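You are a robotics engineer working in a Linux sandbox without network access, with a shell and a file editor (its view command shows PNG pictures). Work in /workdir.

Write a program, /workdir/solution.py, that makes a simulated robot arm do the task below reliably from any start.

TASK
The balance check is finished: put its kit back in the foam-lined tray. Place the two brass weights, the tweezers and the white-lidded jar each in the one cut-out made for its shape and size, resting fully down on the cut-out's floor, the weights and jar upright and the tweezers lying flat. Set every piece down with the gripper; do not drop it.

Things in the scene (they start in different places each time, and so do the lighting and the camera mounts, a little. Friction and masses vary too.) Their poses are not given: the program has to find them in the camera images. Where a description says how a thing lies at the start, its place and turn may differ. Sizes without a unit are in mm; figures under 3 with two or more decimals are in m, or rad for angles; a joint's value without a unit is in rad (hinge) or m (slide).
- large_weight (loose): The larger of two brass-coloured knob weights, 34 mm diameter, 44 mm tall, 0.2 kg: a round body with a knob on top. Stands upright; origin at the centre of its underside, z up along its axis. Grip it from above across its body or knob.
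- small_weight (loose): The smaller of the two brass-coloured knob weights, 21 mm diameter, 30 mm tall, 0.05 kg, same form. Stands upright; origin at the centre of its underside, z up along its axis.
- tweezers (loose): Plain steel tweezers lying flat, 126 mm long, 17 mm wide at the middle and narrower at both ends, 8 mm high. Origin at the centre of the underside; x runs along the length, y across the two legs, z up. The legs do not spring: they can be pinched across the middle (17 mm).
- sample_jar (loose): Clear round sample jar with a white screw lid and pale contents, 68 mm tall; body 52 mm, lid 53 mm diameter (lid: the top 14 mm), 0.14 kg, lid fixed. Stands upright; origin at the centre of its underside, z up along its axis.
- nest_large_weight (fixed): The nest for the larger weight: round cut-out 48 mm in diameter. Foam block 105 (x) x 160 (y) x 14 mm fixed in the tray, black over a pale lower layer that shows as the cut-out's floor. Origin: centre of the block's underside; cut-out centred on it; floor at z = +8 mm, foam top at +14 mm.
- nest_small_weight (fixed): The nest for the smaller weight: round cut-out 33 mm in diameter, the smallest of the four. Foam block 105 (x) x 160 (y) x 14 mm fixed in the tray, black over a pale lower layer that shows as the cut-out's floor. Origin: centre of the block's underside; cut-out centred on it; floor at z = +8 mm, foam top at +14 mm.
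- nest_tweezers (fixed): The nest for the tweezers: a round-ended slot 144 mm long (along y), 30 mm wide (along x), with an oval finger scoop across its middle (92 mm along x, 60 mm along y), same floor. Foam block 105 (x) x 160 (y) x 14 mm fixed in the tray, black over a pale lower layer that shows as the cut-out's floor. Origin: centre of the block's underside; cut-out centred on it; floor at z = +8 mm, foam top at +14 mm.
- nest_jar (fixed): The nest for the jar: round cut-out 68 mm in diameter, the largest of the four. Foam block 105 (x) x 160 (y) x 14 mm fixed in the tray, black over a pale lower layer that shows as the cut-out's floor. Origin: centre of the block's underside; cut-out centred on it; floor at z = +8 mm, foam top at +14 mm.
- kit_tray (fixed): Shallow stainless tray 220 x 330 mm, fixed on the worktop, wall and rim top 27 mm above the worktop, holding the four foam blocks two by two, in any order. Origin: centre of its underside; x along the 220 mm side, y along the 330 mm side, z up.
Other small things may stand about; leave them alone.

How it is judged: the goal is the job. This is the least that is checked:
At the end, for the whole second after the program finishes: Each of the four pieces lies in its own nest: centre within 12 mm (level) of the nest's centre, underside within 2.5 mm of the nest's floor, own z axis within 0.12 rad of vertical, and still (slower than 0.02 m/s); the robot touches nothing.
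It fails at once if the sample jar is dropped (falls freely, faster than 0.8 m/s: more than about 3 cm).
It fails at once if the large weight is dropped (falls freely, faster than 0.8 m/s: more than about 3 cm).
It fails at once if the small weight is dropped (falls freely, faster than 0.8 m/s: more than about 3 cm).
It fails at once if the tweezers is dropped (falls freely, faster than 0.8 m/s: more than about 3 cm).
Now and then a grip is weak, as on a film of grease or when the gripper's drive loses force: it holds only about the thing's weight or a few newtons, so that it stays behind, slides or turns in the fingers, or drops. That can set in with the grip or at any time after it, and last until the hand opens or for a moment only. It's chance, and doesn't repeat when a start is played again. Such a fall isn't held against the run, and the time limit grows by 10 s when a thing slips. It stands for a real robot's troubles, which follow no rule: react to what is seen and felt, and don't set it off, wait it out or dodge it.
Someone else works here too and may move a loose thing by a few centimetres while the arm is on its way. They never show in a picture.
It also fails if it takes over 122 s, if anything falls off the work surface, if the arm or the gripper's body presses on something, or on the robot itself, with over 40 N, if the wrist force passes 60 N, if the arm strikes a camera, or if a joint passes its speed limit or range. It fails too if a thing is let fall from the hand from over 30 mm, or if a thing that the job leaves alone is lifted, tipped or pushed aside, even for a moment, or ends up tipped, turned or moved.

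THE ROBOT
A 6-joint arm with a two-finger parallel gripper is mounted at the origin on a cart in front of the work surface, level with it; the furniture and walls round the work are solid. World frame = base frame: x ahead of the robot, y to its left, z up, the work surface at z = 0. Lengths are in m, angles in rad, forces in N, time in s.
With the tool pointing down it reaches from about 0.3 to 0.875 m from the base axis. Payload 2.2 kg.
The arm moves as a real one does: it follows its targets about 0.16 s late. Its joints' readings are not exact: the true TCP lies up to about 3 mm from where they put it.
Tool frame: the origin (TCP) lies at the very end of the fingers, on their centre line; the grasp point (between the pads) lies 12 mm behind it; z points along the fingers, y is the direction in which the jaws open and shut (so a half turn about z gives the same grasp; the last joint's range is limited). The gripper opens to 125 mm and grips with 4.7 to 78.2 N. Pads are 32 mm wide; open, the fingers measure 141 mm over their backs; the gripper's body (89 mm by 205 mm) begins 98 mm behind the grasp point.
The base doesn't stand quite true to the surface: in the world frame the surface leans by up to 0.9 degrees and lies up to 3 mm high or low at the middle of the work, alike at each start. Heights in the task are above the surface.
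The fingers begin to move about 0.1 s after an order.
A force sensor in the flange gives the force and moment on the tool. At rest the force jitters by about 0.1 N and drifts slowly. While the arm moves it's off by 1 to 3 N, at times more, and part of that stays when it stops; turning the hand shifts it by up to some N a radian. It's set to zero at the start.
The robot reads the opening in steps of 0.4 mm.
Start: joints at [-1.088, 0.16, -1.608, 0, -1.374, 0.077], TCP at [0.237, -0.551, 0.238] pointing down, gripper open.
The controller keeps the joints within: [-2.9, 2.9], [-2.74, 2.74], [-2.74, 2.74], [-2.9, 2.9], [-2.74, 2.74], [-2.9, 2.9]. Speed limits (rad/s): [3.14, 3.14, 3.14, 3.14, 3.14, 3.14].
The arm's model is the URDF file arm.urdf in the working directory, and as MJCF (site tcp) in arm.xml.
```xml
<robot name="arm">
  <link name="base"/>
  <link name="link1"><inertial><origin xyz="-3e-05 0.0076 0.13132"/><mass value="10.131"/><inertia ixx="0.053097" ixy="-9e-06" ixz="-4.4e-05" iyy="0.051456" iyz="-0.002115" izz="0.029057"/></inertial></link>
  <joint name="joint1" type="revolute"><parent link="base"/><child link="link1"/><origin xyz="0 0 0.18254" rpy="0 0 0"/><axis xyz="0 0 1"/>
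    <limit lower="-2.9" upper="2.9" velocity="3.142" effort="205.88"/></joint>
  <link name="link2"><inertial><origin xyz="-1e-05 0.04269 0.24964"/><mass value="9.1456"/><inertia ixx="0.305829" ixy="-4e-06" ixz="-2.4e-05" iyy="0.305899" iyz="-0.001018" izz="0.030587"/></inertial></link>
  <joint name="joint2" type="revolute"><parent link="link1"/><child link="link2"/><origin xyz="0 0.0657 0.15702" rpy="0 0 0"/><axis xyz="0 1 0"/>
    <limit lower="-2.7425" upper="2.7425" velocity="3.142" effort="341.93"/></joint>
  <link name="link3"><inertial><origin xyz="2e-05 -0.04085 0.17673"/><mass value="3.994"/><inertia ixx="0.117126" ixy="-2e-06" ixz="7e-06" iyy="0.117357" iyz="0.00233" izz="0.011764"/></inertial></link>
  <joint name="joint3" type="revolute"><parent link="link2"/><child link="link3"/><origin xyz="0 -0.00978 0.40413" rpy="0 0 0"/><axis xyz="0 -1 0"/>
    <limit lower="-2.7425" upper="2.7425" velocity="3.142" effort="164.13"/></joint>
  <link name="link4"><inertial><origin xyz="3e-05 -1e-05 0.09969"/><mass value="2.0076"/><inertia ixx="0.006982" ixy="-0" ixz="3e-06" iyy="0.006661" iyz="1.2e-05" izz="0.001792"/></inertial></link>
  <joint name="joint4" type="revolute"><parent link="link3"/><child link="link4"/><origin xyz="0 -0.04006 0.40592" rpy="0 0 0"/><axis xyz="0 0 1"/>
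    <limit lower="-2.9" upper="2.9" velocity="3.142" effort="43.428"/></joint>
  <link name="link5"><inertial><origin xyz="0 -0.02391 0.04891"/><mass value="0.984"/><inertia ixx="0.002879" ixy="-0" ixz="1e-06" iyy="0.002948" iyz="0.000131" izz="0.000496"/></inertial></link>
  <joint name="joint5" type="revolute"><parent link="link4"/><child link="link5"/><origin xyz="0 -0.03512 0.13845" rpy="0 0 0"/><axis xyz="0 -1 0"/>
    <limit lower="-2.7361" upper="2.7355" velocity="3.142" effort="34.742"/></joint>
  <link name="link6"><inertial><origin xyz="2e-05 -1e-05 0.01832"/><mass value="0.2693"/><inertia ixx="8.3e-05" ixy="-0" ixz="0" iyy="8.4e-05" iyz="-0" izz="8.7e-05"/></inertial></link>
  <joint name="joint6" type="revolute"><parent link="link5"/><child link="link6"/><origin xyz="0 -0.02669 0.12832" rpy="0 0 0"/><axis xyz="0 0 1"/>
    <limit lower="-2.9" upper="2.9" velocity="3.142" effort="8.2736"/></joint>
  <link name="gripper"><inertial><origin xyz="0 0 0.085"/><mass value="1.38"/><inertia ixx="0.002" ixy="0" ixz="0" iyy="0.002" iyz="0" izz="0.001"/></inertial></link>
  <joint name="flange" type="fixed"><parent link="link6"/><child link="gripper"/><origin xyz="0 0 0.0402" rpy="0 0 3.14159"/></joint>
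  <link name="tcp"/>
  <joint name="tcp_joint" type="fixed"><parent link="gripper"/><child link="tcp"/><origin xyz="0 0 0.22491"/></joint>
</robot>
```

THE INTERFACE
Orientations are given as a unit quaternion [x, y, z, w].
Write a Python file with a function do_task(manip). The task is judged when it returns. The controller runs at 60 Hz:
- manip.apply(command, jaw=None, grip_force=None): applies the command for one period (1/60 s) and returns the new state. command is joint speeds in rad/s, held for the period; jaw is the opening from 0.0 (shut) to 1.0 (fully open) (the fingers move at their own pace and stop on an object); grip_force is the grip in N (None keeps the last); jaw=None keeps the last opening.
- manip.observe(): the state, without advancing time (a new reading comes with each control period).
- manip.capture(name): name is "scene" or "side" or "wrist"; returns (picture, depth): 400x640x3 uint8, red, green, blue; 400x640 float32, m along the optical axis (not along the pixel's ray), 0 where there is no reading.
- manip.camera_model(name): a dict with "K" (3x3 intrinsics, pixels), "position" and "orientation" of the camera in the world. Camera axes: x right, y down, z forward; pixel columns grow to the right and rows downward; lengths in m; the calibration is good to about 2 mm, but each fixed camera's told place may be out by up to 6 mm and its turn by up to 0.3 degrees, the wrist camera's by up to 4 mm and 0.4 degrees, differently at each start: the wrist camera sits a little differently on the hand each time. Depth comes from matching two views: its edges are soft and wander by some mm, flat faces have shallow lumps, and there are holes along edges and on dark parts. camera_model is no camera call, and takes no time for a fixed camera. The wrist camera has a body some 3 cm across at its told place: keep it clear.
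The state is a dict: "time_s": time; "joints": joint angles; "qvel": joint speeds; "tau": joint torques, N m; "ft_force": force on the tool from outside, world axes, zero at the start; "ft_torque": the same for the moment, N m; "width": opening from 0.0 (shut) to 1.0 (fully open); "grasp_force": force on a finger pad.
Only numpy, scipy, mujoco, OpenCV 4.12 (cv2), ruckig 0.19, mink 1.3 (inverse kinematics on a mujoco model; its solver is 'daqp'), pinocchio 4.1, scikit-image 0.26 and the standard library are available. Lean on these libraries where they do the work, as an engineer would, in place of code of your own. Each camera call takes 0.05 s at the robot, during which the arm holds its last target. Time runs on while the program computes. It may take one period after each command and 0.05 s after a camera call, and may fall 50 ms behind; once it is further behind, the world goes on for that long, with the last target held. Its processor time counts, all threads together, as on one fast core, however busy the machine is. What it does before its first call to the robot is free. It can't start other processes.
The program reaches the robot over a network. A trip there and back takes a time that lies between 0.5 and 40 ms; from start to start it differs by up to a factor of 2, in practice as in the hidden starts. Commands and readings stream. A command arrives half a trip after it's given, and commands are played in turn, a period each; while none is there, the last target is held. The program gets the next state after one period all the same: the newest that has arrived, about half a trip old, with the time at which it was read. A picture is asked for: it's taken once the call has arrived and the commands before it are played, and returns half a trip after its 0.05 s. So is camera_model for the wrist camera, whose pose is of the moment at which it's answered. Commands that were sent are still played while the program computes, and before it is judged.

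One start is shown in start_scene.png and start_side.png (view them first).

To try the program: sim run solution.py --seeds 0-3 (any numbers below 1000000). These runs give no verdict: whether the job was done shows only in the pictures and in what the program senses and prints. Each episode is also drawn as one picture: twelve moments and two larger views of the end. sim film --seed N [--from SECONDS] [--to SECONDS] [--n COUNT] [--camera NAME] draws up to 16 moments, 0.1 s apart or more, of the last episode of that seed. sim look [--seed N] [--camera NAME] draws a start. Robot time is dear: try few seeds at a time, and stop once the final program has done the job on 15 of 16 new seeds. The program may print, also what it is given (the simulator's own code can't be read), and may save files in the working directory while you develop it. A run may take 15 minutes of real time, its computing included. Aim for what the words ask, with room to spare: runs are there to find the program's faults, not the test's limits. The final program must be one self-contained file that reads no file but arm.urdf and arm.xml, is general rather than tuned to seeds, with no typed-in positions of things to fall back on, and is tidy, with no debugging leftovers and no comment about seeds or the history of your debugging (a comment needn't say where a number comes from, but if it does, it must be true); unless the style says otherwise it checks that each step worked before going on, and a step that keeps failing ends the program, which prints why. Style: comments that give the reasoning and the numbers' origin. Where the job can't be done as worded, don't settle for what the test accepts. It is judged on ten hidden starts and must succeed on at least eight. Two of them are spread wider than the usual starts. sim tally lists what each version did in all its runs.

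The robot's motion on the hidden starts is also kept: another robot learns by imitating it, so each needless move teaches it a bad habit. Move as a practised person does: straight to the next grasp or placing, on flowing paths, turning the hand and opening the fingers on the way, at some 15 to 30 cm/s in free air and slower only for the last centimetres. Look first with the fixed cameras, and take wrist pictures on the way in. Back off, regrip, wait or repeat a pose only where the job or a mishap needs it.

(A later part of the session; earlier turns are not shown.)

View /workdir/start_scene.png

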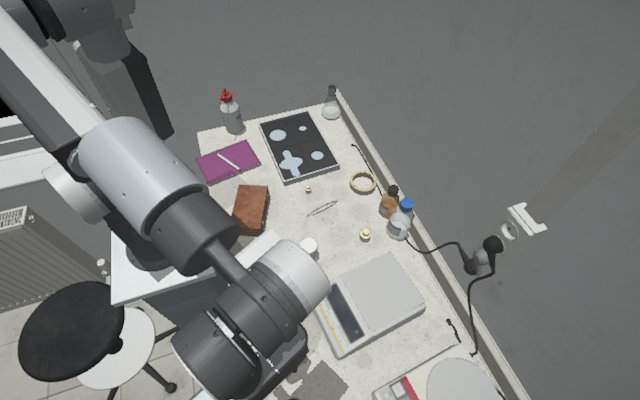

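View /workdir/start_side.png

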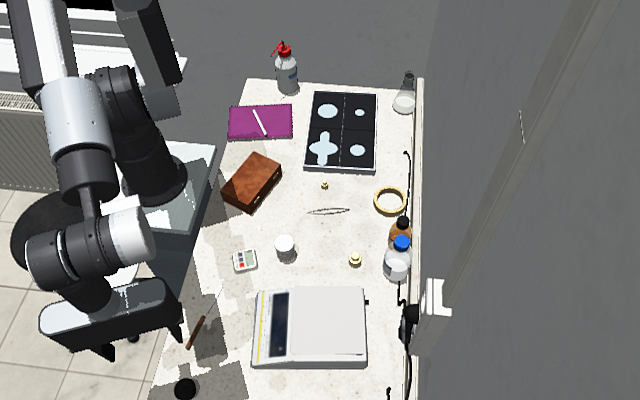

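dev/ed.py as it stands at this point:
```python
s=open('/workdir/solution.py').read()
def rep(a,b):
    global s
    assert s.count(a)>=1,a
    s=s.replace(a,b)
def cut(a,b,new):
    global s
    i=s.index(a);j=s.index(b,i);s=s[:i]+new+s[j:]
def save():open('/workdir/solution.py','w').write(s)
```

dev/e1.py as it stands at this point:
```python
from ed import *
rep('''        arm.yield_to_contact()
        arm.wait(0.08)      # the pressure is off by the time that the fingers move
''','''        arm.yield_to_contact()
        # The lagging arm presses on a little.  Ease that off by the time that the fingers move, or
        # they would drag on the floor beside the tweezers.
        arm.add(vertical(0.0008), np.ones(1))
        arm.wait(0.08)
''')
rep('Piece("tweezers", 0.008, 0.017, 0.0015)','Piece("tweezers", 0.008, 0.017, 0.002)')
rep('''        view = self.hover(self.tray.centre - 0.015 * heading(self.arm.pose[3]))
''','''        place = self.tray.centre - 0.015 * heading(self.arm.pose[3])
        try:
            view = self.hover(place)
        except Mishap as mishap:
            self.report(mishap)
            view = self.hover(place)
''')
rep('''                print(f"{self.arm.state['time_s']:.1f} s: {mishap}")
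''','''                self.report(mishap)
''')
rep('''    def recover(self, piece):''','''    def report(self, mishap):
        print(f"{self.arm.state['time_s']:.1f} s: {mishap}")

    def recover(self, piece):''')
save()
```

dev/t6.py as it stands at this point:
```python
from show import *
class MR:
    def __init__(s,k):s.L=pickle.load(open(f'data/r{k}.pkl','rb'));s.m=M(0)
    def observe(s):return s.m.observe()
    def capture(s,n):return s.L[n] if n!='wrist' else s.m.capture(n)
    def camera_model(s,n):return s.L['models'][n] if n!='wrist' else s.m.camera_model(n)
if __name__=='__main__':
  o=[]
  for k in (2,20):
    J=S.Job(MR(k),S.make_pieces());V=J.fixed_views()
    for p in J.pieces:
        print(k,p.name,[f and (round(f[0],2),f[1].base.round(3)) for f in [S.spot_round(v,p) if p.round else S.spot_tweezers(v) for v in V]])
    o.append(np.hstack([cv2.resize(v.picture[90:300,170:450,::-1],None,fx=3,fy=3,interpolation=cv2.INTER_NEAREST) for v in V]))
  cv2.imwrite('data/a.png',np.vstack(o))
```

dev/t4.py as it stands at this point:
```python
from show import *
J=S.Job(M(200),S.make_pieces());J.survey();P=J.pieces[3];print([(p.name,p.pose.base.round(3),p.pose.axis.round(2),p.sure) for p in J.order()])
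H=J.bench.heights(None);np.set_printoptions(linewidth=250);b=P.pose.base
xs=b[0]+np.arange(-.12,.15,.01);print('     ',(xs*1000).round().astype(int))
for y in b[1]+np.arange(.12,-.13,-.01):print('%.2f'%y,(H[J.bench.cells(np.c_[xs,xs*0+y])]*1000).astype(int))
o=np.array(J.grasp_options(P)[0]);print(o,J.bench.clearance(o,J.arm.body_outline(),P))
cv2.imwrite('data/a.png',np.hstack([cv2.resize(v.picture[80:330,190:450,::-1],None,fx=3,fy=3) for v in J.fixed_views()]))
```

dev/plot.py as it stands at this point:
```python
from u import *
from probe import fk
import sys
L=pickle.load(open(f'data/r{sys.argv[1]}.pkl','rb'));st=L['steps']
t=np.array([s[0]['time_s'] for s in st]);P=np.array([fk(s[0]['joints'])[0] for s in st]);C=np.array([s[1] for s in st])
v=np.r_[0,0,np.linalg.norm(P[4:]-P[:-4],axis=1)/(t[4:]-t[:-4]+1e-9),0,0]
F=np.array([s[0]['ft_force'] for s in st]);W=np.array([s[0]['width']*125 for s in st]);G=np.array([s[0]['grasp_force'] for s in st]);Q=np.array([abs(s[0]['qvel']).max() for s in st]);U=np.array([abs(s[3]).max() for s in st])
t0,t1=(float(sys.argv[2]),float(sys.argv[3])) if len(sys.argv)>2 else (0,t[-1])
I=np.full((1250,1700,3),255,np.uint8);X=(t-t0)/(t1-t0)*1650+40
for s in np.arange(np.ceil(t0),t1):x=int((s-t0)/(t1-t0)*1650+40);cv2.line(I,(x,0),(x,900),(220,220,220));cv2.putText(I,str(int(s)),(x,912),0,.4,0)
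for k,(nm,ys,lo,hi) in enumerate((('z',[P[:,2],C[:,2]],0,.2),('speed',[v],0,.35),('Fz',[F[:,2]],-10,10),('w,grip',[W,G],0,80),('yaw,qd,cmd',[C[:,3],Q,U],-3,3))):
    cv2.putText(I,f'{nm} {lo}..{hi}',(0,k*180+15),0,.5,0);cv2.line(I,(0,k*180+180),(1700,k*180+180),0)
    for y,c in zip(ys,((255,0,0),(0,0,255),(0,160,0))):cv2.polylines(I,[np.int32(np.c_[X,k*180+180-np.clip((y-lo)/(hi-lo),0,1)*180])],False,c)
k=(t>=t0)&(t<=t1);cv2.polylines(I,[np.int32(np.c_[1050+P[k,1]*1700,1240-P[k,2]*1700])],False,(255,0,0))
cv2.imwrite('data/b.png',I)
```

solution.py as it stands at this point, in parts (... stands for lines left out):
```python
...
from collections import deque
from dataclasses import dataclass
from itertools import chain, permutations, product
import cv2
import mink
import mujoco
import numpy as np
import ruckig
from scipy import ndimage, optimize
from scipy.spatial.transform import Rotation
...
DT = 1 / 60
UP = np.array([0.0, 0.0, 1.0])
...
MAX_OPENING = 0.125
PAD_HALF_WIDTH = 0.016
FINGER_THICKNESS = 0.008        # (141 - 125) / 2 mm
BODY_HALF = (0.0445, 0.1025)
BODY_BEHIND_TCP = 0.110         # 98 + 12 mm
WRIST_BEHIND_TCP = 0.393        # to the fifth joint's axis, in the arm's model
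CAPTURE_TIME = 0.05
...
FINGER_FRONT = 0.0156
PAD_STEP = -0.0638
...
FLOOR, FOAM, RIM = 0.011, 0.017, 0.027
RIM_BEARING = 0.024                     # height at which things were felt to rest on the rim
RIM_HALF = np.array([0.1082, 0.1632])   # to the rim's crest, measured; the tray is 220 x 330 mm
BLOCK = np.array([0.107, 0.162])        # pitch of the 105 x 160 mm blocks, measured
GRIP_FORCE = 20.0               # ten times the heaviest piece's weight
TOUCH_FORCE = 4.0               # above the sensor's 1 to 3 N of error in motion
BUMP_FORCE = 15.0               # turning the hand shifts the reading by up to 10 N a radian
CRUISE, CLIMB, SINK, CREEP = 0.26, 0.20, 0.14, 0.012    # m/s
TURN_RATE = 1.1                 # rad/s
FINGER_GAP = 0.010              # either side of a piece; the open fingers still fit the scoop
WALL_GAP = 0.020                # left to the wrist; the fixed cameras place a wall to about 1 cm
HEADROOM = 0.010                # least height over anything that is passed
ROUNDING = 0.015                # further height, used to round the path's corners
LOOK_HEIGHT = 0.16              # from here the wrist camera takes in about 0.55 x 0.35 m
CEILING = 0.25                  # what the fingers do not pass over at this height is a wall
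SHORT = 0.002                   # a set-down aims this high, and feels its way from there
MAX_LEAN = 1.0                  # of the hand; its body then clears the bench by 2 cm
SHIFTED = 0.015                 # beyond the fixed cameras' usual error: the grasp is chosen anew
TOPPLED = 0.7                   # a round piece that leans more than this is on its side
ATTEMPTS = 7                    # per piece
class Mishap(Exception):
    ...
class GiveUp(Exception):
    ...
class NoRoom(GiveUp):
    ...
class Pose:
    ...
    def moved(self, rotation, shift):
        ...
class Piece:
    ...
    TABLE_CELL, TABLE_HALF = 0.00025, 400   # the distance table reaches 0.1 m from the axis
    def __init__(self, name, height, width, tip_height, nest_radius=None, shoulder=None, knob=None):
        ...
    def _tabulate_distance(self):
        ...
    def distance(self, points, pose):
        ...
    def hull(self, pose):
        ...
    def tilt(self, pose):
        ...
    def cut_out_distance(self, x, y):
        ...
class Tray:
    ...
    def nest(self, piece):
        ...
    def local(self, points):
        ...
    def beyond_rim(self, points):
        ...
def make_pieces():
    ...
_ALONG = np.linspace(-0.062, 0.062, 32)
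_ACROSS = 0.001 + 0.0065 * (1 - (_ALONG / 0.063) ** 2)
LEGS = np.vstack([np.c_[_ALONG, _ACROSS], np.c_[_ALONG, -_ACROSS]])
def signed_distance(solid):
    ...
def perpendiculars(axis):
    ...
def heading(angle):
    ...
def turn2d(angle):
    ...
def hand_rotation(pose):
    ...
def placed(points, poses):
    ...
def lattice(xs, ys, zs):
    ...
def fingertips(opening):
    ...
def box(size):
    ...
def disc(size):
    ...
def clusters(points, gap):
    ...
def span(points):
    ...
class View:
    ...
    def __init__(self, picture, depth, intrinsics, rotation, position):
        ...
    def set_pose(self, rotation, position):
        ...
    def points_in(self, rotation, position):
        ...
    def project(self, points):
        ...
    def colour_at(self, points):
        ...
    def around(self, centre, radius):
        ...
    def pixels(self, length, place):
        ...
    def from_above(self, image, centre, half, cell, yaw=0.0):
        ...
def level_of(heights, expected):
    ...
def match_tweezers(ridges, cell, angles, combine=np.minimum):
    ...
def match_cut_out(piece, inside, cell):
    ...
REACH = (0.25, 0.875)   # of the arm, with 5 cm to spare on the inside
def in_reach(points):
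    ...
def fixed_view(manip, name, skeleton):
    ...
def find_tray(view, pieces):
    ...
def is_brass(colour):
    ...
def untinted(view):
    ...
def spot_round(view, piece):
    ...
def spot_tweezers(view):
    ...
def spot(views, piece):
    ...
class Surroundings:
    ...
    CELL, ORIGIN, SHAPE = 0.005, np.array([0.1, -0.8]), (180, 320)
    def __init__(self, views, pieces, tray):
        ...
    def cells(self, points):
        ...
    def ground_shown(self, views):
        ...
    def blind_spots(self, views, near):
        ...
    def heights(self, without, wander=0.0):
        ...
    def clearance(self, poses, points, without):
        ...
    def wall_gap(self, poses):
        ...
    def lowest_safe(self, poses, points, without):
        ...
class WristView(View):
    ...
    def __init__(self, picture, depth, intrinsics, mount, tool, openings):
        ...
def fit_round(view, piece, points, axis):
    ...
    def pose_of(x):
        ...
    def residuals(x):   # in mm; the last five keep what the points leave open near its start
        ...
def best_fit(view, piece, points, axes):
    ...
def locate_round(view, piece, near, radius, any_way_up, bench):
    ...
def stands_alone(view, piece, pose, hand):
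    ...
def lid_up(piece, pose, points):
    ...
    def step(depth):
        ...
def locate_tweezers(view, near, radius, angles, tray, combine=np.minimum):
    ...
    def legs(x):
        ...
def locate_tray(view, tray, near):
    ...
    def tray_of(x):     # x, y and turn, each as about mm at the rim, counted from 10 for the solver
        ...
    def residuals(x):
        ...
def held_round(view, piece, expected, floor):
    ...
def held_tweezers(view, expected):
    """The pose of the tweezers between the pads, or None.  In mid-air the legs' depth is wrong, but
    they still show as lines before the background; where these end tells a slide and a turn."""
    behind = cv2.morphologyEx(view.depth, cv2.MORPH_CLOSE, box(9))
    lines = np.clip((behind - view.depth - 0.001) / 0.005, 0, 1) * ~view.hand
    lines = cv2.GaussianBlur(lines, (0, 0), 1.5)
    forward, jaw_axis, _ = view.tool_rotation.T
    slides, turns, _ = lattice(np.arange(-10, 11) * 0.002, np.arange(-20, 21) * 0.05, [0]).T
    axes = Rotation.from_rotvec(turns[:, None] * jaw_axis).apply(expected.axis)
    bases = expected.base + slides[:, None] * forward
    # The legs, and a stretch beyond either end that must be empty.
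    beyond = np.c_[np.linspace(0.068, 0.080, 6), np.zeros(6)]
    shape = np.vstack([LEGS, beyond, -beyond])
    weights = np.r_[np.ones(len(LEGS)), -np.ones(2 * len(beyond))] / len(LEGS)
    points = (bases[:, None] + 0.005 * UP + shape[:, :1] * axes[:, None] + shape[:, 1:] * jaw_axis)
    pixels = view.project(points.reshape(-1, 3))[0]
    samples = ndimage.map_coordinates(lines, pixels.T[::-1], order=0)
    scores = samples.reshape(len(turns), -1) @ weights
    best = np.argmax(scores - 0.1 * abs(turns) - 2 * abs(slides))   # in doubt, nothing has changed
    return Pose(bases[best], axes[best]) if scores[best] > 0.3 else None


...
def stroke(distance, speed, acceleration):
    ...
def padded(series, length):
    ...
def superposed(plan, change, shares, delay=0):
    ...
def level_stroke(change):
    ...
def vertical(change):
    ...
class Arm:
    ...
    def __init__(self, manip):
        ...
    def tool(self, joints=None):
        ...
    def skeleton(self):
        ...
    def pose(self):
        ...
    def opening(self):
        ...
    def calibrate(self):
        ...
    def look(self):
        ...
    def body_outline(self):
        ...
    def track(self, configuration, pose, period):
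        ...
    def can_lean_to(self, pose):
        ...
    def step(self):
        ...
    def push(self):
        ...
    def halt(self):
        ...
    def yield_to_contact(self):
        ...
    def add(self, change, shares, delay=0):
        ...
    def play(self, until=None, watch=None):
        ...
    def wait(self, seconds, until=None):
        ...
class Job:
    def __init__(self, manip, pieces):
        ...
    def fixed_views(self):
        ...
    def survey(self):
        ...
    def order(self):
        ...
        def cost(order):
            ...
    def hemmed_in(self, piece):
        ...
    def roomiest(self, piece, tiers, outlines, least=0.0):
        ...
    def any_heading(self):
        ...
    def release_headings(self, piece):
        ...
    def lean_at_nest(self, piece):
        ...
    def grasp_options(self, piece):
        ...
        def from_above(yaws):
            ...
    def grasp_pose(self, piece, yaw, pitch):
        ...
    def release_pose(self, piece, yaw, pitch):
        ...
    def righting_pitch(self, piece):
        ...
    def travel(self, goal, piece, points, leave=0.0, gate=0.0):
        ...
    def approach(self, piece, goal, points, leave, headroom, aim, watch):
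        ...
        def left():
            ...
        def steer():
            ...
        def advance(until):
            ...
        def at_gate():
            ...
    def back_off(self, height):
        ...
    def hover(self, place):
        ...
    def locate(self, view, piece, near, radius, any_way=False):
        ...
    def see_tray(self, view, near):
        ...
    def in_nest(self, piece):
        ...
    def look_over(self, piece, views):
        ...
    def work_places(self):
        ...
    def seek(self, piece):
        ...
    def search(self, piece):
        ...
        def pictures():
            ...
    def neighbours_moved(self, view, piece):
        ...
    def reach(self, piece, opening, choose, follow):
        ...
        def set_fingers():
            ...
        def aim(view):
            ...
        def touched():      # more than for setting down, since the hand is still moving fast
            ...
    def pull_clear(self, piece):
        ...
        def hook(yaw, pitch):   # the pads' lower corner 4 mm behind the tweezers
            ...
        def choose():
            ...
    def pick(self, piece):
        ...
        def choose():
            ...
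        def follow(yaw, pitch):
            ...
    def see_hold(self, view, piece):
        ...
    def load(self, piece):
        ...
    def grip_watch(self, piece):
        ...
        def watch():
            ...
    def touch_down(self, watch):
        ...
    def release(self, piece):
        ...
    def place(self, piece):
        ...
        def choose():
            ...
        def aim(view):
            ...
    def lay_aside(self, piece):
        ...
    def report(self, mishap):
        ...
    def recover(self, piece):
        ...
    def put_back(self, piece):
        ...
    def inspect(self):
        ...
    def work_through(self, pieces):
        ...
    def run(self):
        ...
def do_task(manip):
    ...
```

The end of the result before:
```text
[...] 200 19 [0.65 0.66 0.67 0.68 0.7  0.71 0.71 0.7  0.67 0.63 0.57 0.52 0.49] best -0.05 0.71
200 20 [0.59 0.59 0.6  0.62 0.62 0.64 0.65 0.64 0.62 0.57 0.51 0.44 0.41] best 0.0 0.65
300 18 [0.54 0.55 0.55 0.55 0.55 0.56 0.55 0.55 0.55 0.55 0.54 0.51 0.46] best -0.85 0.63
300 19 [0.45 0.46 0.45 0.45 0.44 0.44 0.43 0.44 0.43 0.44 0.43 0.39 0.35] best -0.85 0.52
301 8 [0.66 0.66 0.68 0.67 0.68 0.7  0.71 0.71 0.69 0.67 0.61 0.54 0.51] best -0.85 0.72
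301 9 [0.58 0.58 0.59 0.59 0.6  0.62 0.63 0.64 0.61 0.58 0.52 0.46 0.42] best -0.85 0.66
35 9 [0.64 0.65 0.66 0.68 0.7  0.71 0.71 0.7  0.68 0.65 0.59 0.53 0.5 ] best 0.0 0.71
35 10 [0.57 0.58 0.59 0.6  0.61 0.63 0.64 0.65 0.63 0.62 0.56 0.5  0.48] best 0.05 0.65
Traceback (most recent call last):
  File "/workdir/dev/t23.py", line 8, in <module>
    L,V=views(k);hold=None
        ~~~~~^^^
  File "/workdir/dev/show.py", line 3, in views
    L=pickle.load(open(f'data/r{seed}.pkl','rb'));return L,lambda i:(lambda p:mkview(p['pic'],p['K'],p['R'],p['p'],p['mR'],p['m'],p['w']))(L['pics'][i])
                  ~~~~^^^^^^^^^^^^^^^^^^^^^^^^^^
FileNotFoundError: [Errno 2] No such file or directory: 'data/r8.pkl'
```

```bash
cd /workdir; cat > dev/e1.py <<'E'
from ed import *
rep('''    best = np.argmax(scores - 0.1 * abs(turns) - 2 * abs(slides))   # in doubt, nothing has changed
''','''    # One view tells a turn poorly (a false one can score 0.1 more), so in doubt nothing has changed.
    best = np.argmax(scores - 0.22 * abs(turns) - 2 * abs(slides))
''')
rep("so in doubt nothing has changed.","so in doubt there is none.")
save()
E
(cd dev; python e1.py); awk 'length>100' solution.py; python -m pyflakes solution.py 2>/dev/null; md5sum solution.py; sim run solution.py --seeds 400-405
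```

```text
2da830e484190451f52b1da39bbd013a  solution.py
seed 400: ran (28.43 s, 0.49 s of it while the program computed)
  peaks (forces smoothed over 0.04 s; joint_speed as a share of its limit): {'wrist_N': 7.48, 'joint_speed': 0.33}
  printed:
    All four pieces are in their nests.
seed 401: ran (28.37 s, 0.63 s of it while the program computed)
  peaks (forces smoothed over 0.04 s; joint_speed as a share of its limit): {'wrist_N': 7.39, 'joint_speed': 0.32}; upsets: ['sample_jar was moved 19 mm at 4.0 s']
  printed:
    All four pieces are in their nests.
seed 402: ran (28.92 s, 0.57 s of it while the program computed)
  peaks (forces smoothed over 0.04 s; joint_speed as a share of its limit): {'wrist_N': 8.92, 'joint_speed': 0.4}; upsets: ['sample_jar was moved 20 mm at 2.2 s']
  printed:
    All four pieces are in their nests.
seed 403: ran (28.66 s, 0.56 s of it while the program computed)
  peaks (forces smoothed over 0.04 s; joint_speed as a share of its limit): {'wrist_N': 8.94, 'joint_speed': 0.37}; upsets: ['sample_jar was moved 28 mm at 2.7 s']
  printed:
    All four pieces are in their nests.
seed 404: ran (27.82 s, 0.62 s of it while the program computed)
  peaks (forces smoothed over 0.04 s; joint_speed as a share of its limit): {'wrist_N': 10.65, 'joint_speed': 0.28}; upsets: ['sample_jar was moved 27 mm at 3.2 s']
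  printed:
    All four pieces are in their nests.
seed 405: ran (27.67 s, 0.53 s of it while the program computed)
  peaks (forces smoothed over 0.04 s; joint_speed as a share of its limit): {'wrist_N': 8.37, 'joint_speed': 0.26}
  printed:
    All four pieces are in their nests.
seed 400 drawn, picture: /workdir/pics/film_87_400.png
seed 401 drawn, picture: /workdir/pics/film_87_401.png
seed 402 drawn, picture: /workdir/pics/film_87_402.png
seed 403 drawn, picture: /workdir/pics/film_87_403.png
seed 404 drawn, picture: /workdir/pics/film_87_404.png
seed 405 drawn, picture: /workdir/pics/film_87_405.png
6 run
```

```bash
cd /workdir; sim run solution.py --seeds 406-410
```

```text
seed 406: ran (28.24 s, 0.5 s of it while the program computed)
  peaks (forces smoothed over 0.04 s; joint_speed as a share of its limit): {'wrist_N': 8.33, 'joint_speed': 0.39}
  printed:
    All four pieces are in their nests.
seed 407: ran (29.35 s, 0.51 s of it while the program computed)
  peaks (forces smoothed over 0.04 s; joint_speed as a share of its limit): {'wrist_N': 8.09, 'joint_speed': 0.39}
  printed:
    All four pieces are in their nests.
seed 408: ran (27.84 s, 0.56 s of it while the program computed)
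  peaks (forces smoothed over 0.04 s; joint_speed as a share of its limit): {'wrist_N': 11.13, 'joint_speed': 0.32}; upsets: ['sample_jar was moved 26 mm at 2.5 s']
  printed:
    All four pieces are in their nests.
seed 409: ran (30.07 s, 0.62 s of it while the program computed)
  peaks (forces smoothed over 0.04 s; joint_speed as a share of its limit): {'wrist_N': 8.57, 'joint_speed': 0.38}
  printed:
    All four pieces are in their nests.
seed 410: ran (26.93 s, 0.45 s of it while the program computed)
  peaks (forces smoothed over 0.04 s; joint_speed as a share of its limit): {'wrist_N': 7.29, 'joint_speed': 0.45}
  printed:
    All four pieces are in their nests.
seed 406 drawn, picture: /workdir/pics/film_92_406.png
seed 407 drawn, picture: /workdir/pics/film_92_407.png
seed 408 drawn, picture: /workdir/pics/film_92_408.png
seed 409 drawn, picture: /workdir/pics/film_92_409.png
seed 410 drawn, picture: /workdir/pics/film_92_410.png
5 run
```

```bash
cd /workdir; sim run solution.py --seeds 411-415
```

```text
seed 411: ran (31.12 s, 0.59 s of it while the program computed)
  peaks (forces smoothed over 0.04 s; joint_speed as a share of its limit): {'wrist_N': 9.13, 'joint_speed': 0.34}; upsets: ['sample_jar was moved 29 mm at 2.2 s']
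  printed:
    10.5 s: the large weight slipped
    All four pieces are in their nests.
seed 412: ran (27.77 s, 0.47 s of it while the program computed)
  peaks (forces smoothed over 0.04 s; joint_speed as a share of its limit): {'wrist_N': 8.29, 'joint_speed': 0.44}
  printed:
    All four pieces are in their nests.
seed 413: ran (27.37 s, 0.48 s of it while the program computed)
  peaks (forces smoothed over 0.04 s; joint_speed as a share of its limit): {'wrist_N': 9.49, 'joint_speed': 0.22}; upsets: ['sample_jar was moved 29 mm at 3.0 s']
  printed:
    All four pieces are in their nests.
seed 414: ran (28.4 s, 0.52 s of it while the program computed)
  peaks (forces smoothed over 0.04 s; joint_speed as a share of its limit): {'wrist_N': 10.93, 'joint_speed': 0.18}
  printed:
    10.8 s: the large weight slipped
    All four pieces are in their nests.
seed 415: ran (30.45 s, 0.6 s of it while the program computed)
  peaks (forces smoothed over 0.04 s; joint_speed as a share of its limit): {'wrist_N': 11.16, 'joint_speed': 0.31}
  printed:
    15.9 s: the large weight slipped
    All four pieces are in their nests.
seed 411 drawn, picture: /workdir/pics/film_97_411.png
seed 412 drawn, picture: /workdir/pics/film_97_412.png
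seed 413 drawn, picture: /workdir/pics/film_97_413.png
seed 414 drawn, picture: /workdir/pics/film_97_414.png
seed 415 drawn, picture: /workdir/pics/film_97_415.png
5 run
```

```bash
cd /workdir; cat > dev/ends.py <<'E'
import cv2,glob,numpy as np
ims=[cv2.imread(glob.glob(f'pics/film_*_{k}.png')[0]) for k in range(400,416)]
def tag(im,k):im=im.copy();cv2.putText(im,str(k),(5,45),0,1,(0,0,255),2);return im
w=[tag(cv2.resize(im[675:,:600],None,fx=.8,fy=.8,interpolation=cv2.INTER_AREA),400+i) for i,im in enumerate(ims)]
cv2.imwrite('data/a.png',np.vstack([np.hstack(w[i*4:i*4+4]) for i in range(4)]))
# clutter: scene view at the start against the end, and their difference
o=[]
for i,im in enumerate(ims):
    a=im[0:225,0:300];b=im[450:675,900:1200];d=np.uint8(np.clip(cv2.absdiff(a,b)*3.,0,255))
    o.append(tag(cv2.resize(np.hstack([b[45:215,80:230],d[45:215,80:230]]),None,fx=1.6,fy=1.6),400+i))
cv2.imwrite('data/b.png',np.vstack([np.hstack(o[i*4:i*4+4]) for i in range(4)]))
E
python dev/ends.py; sim tally | tail -30
```

View /workdir/data/a.png

View /workdir/data/b.png

```text
versions 1-9: 56 runs
version 10, dev/rec.py: 1 runs, on seeds 12; peak wrist force 16 N, highest fall 1 mm, largest shift of a thing to be left alone 0 mm
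version 11, solution.py: 8 runs, on seeds 200-207; peak wrist force 11 N, highest fall 0 mm, largest shift of a thing to be left alone 0 mm
version 12, dev/rec.py: 1 runs, on seeds 200; peak wrist force 10 N, highest fall 0 mm, largest shift of a thing to be left alone 0 mm
version 13, dev/rec.py: 1 runs, on seeds 200; peak wrist force 0 N, highest fall 0 mm, largest shift of a thing to be left alone 0 mm
version 14, dev/rec.py: 1 runs, on seeds 200; peak wrist force 12 N, highest fall 0 mm, largest shift of a thing to be left alone 0 mm
version 15, solution.py: 6 runs, on seeds 300-305; peak wrist force 10 N, highest fall 0 mm, largest shift of a thing to be left alone 0 mm
version 16, dev/rec.py: 2 runs, on seeds 300-301; peak wrist force 10 N, highest fall 0 mm, largest shift of a thing to be left alone 0 mm
version 17, dev/rec.py: 1 runs, on seeds 300; peak wrist force 10 N, highest fall 0 mm, largest shift of a thing to be left alone 0 mm
version 18, dev/rec.py: 2 runs, on seeds 101,300; peak wrist force 19 N, highest fall 0 mm, largest shift of a thing to be left alone 0 mm
version 19, dev/rec.py: 1 runs, on seeds 300; peak wrist force 20 N, highest fall 0 mm, largest shift of a thing to be left alone 0 mm
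version 20, dev/rec.py: 1 runs, on seeds 300; peak wrist force 9 N, highest fall 0 mm, largest shift of a thing to be left alone 0 mm
version 21, solution.py as it stands: 16 runs, on seeds 400-415; peak wrist force 11 N, highest fall 0 mm, largest shift of a thing to be left alone 0 mm
```

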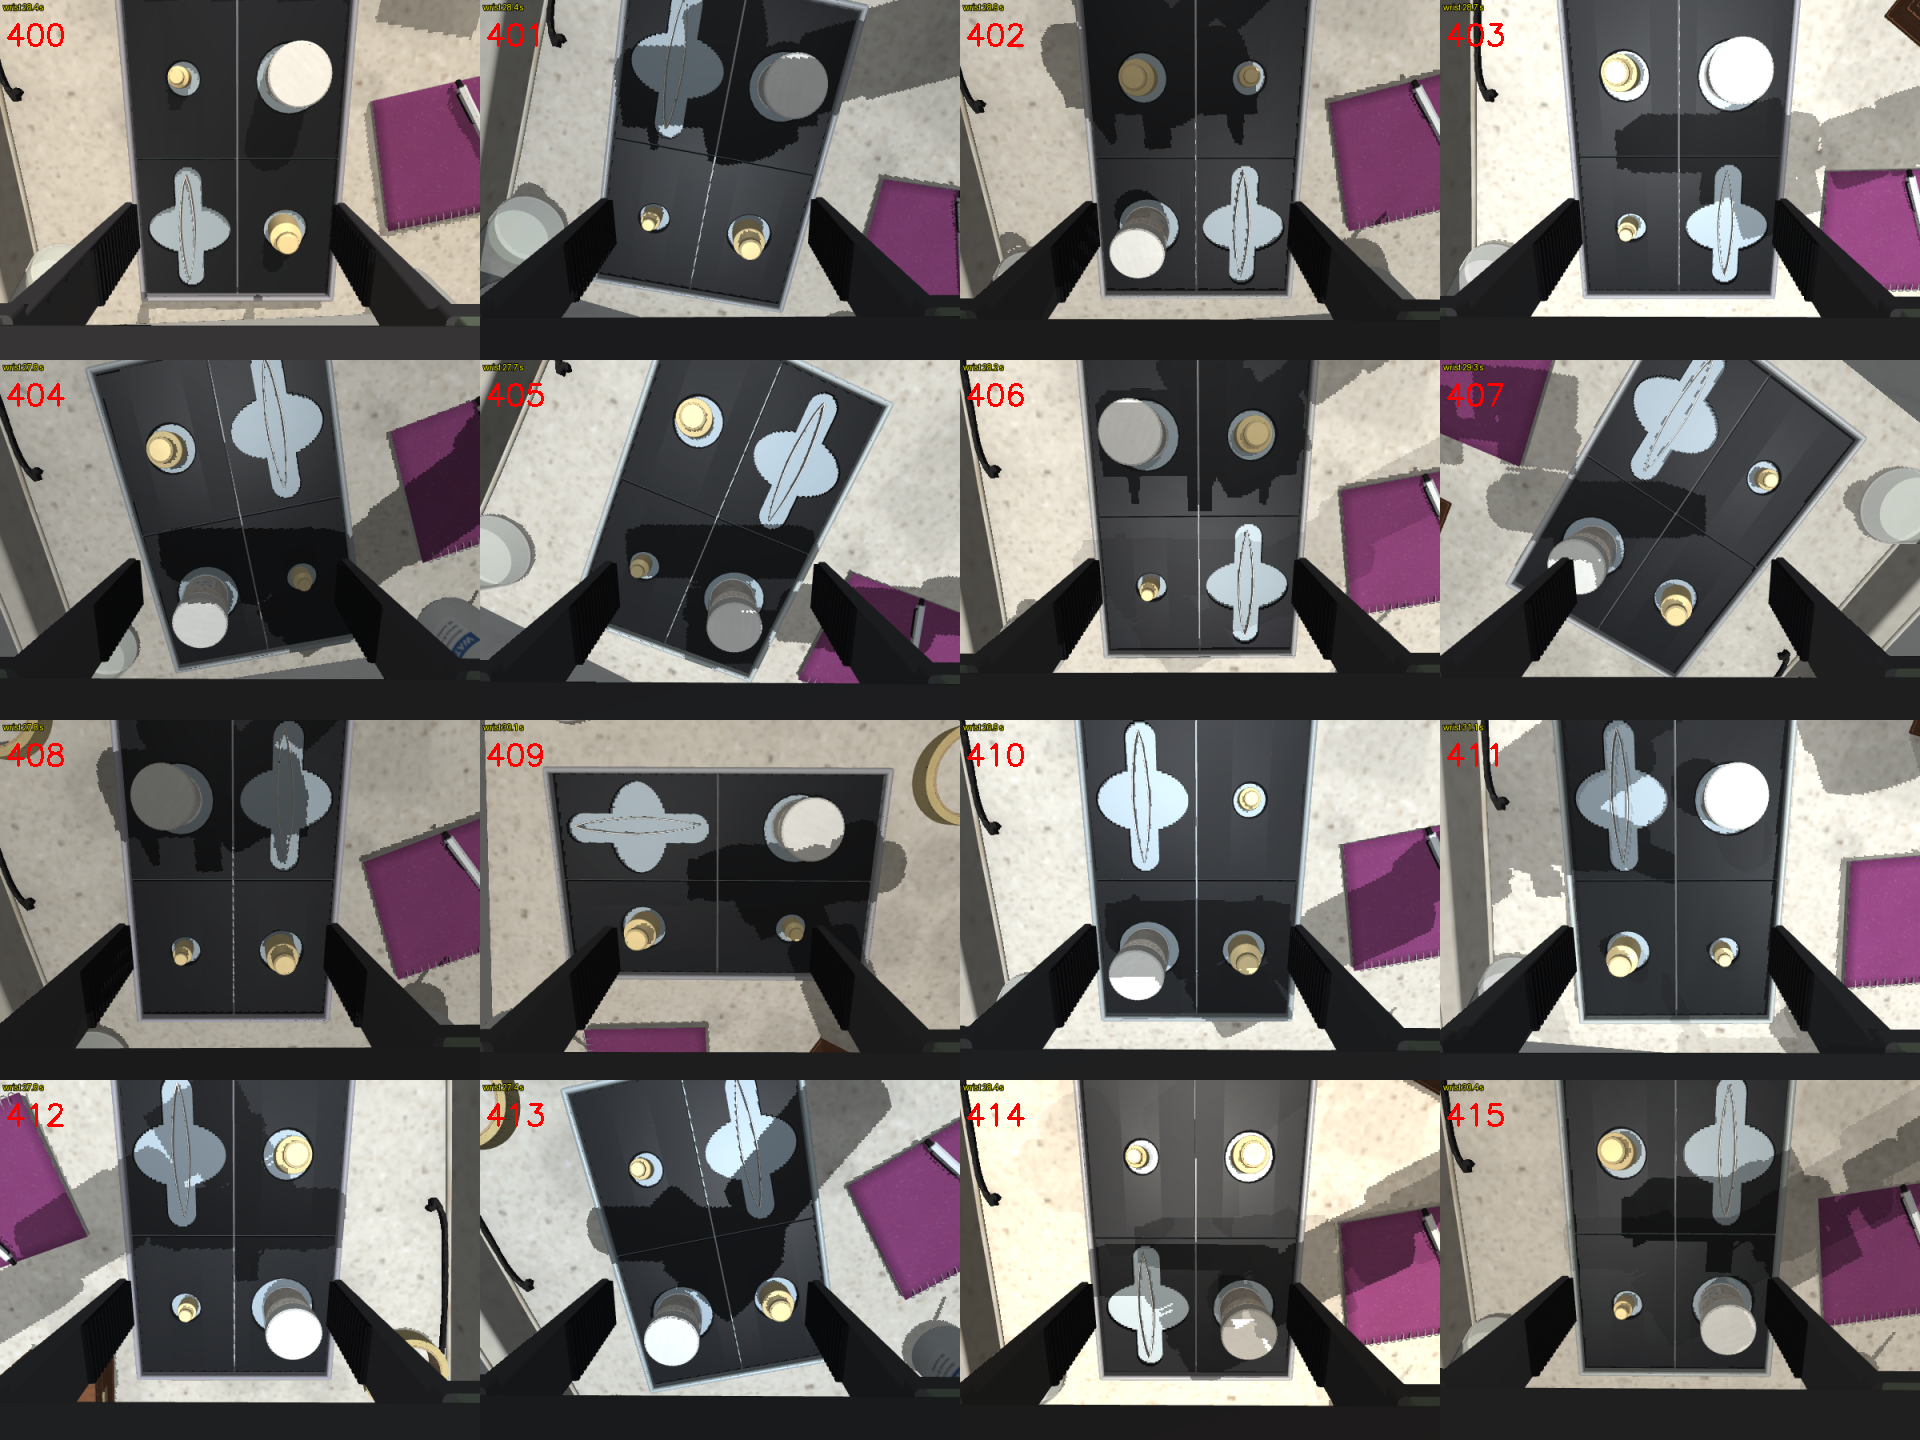

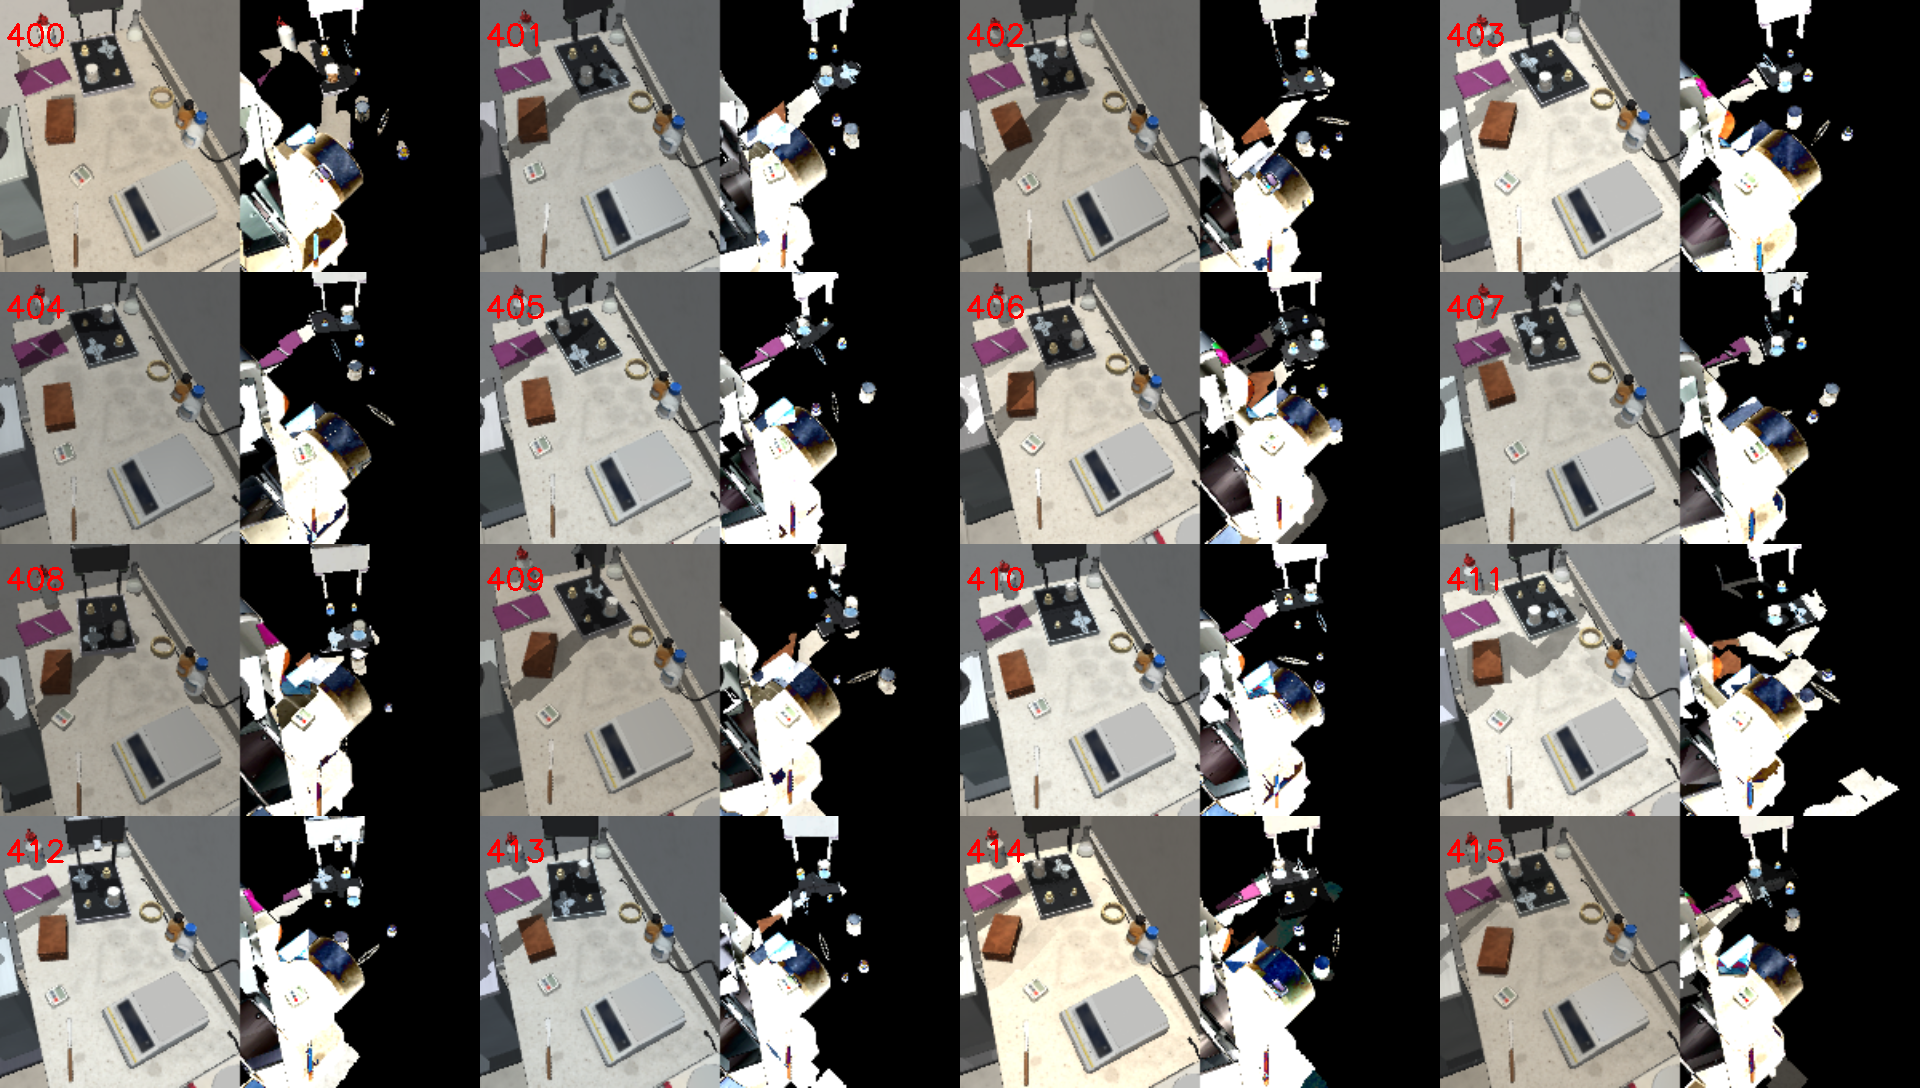

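```bash
cd /workdir; cat > dev/t24.py <<'E'
from t6 import *
for k,m in((200,M(200)),(35,M(35)),(102,MR(102)),(103,MR(103))):
    J=S.Job(m,S.make_pieces());J.survey();P=J.pieces[3]
    for p in J.pieces[:3]:p.pose=S.Pose(J.tray.nest(p),S.UP)
    g=np.r_[J.tray.centre[:2],.03,-1.17,0];J.arm.plan=g[None]
    for _ in range(20):J.arm.track(J.arm.target,g,1.)
    J.reach=lambda piece,o,choose,follow:print(k,'hook',choose().round(3));J.arm.play=lambda *a:None;b=P.pose.base
    J.pull_clear(P);print('  pull',(P.pose.base-b).round(3))
E
python dev/t24.py; sim film --seed 414 --from 9.8 --to 13 --n 12 --camera wrist; md5sum solution.py; grep -n -i "seed\|debug\|open(" solution.py
```

```text
200 hook [ 0.683 -0.219  0.007 -0.244 -0.35 ]
  pull [-0.078  0.019  0.   ]
35 hook [ 0.688 -0.163  0.007  0.105 -0.35 ]
  pull [-0.09  -0.009  0.   ]
102 hook [ 0.667 -0.145  0.007 -0.314 -0.35 ]
  pull [-0.038  0.012  0.   ]
103 hook [ 0.653 -0.156  0.007 -0.733 -0.35 ]
  pull [-0.037  0.033  0.   ]
picture: /workdir/pics/part_3_414.png
2da830e484190451f52b1da39bbd013a  solution.py
```

View /workdir/pics/part_3_414.png

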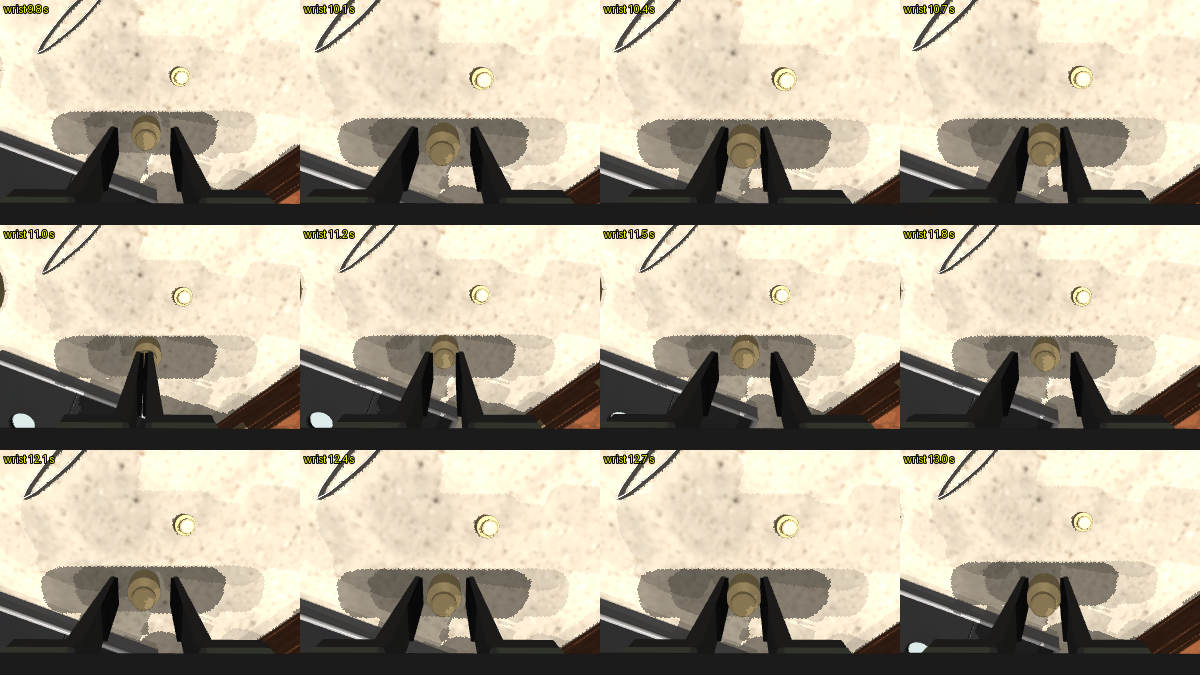

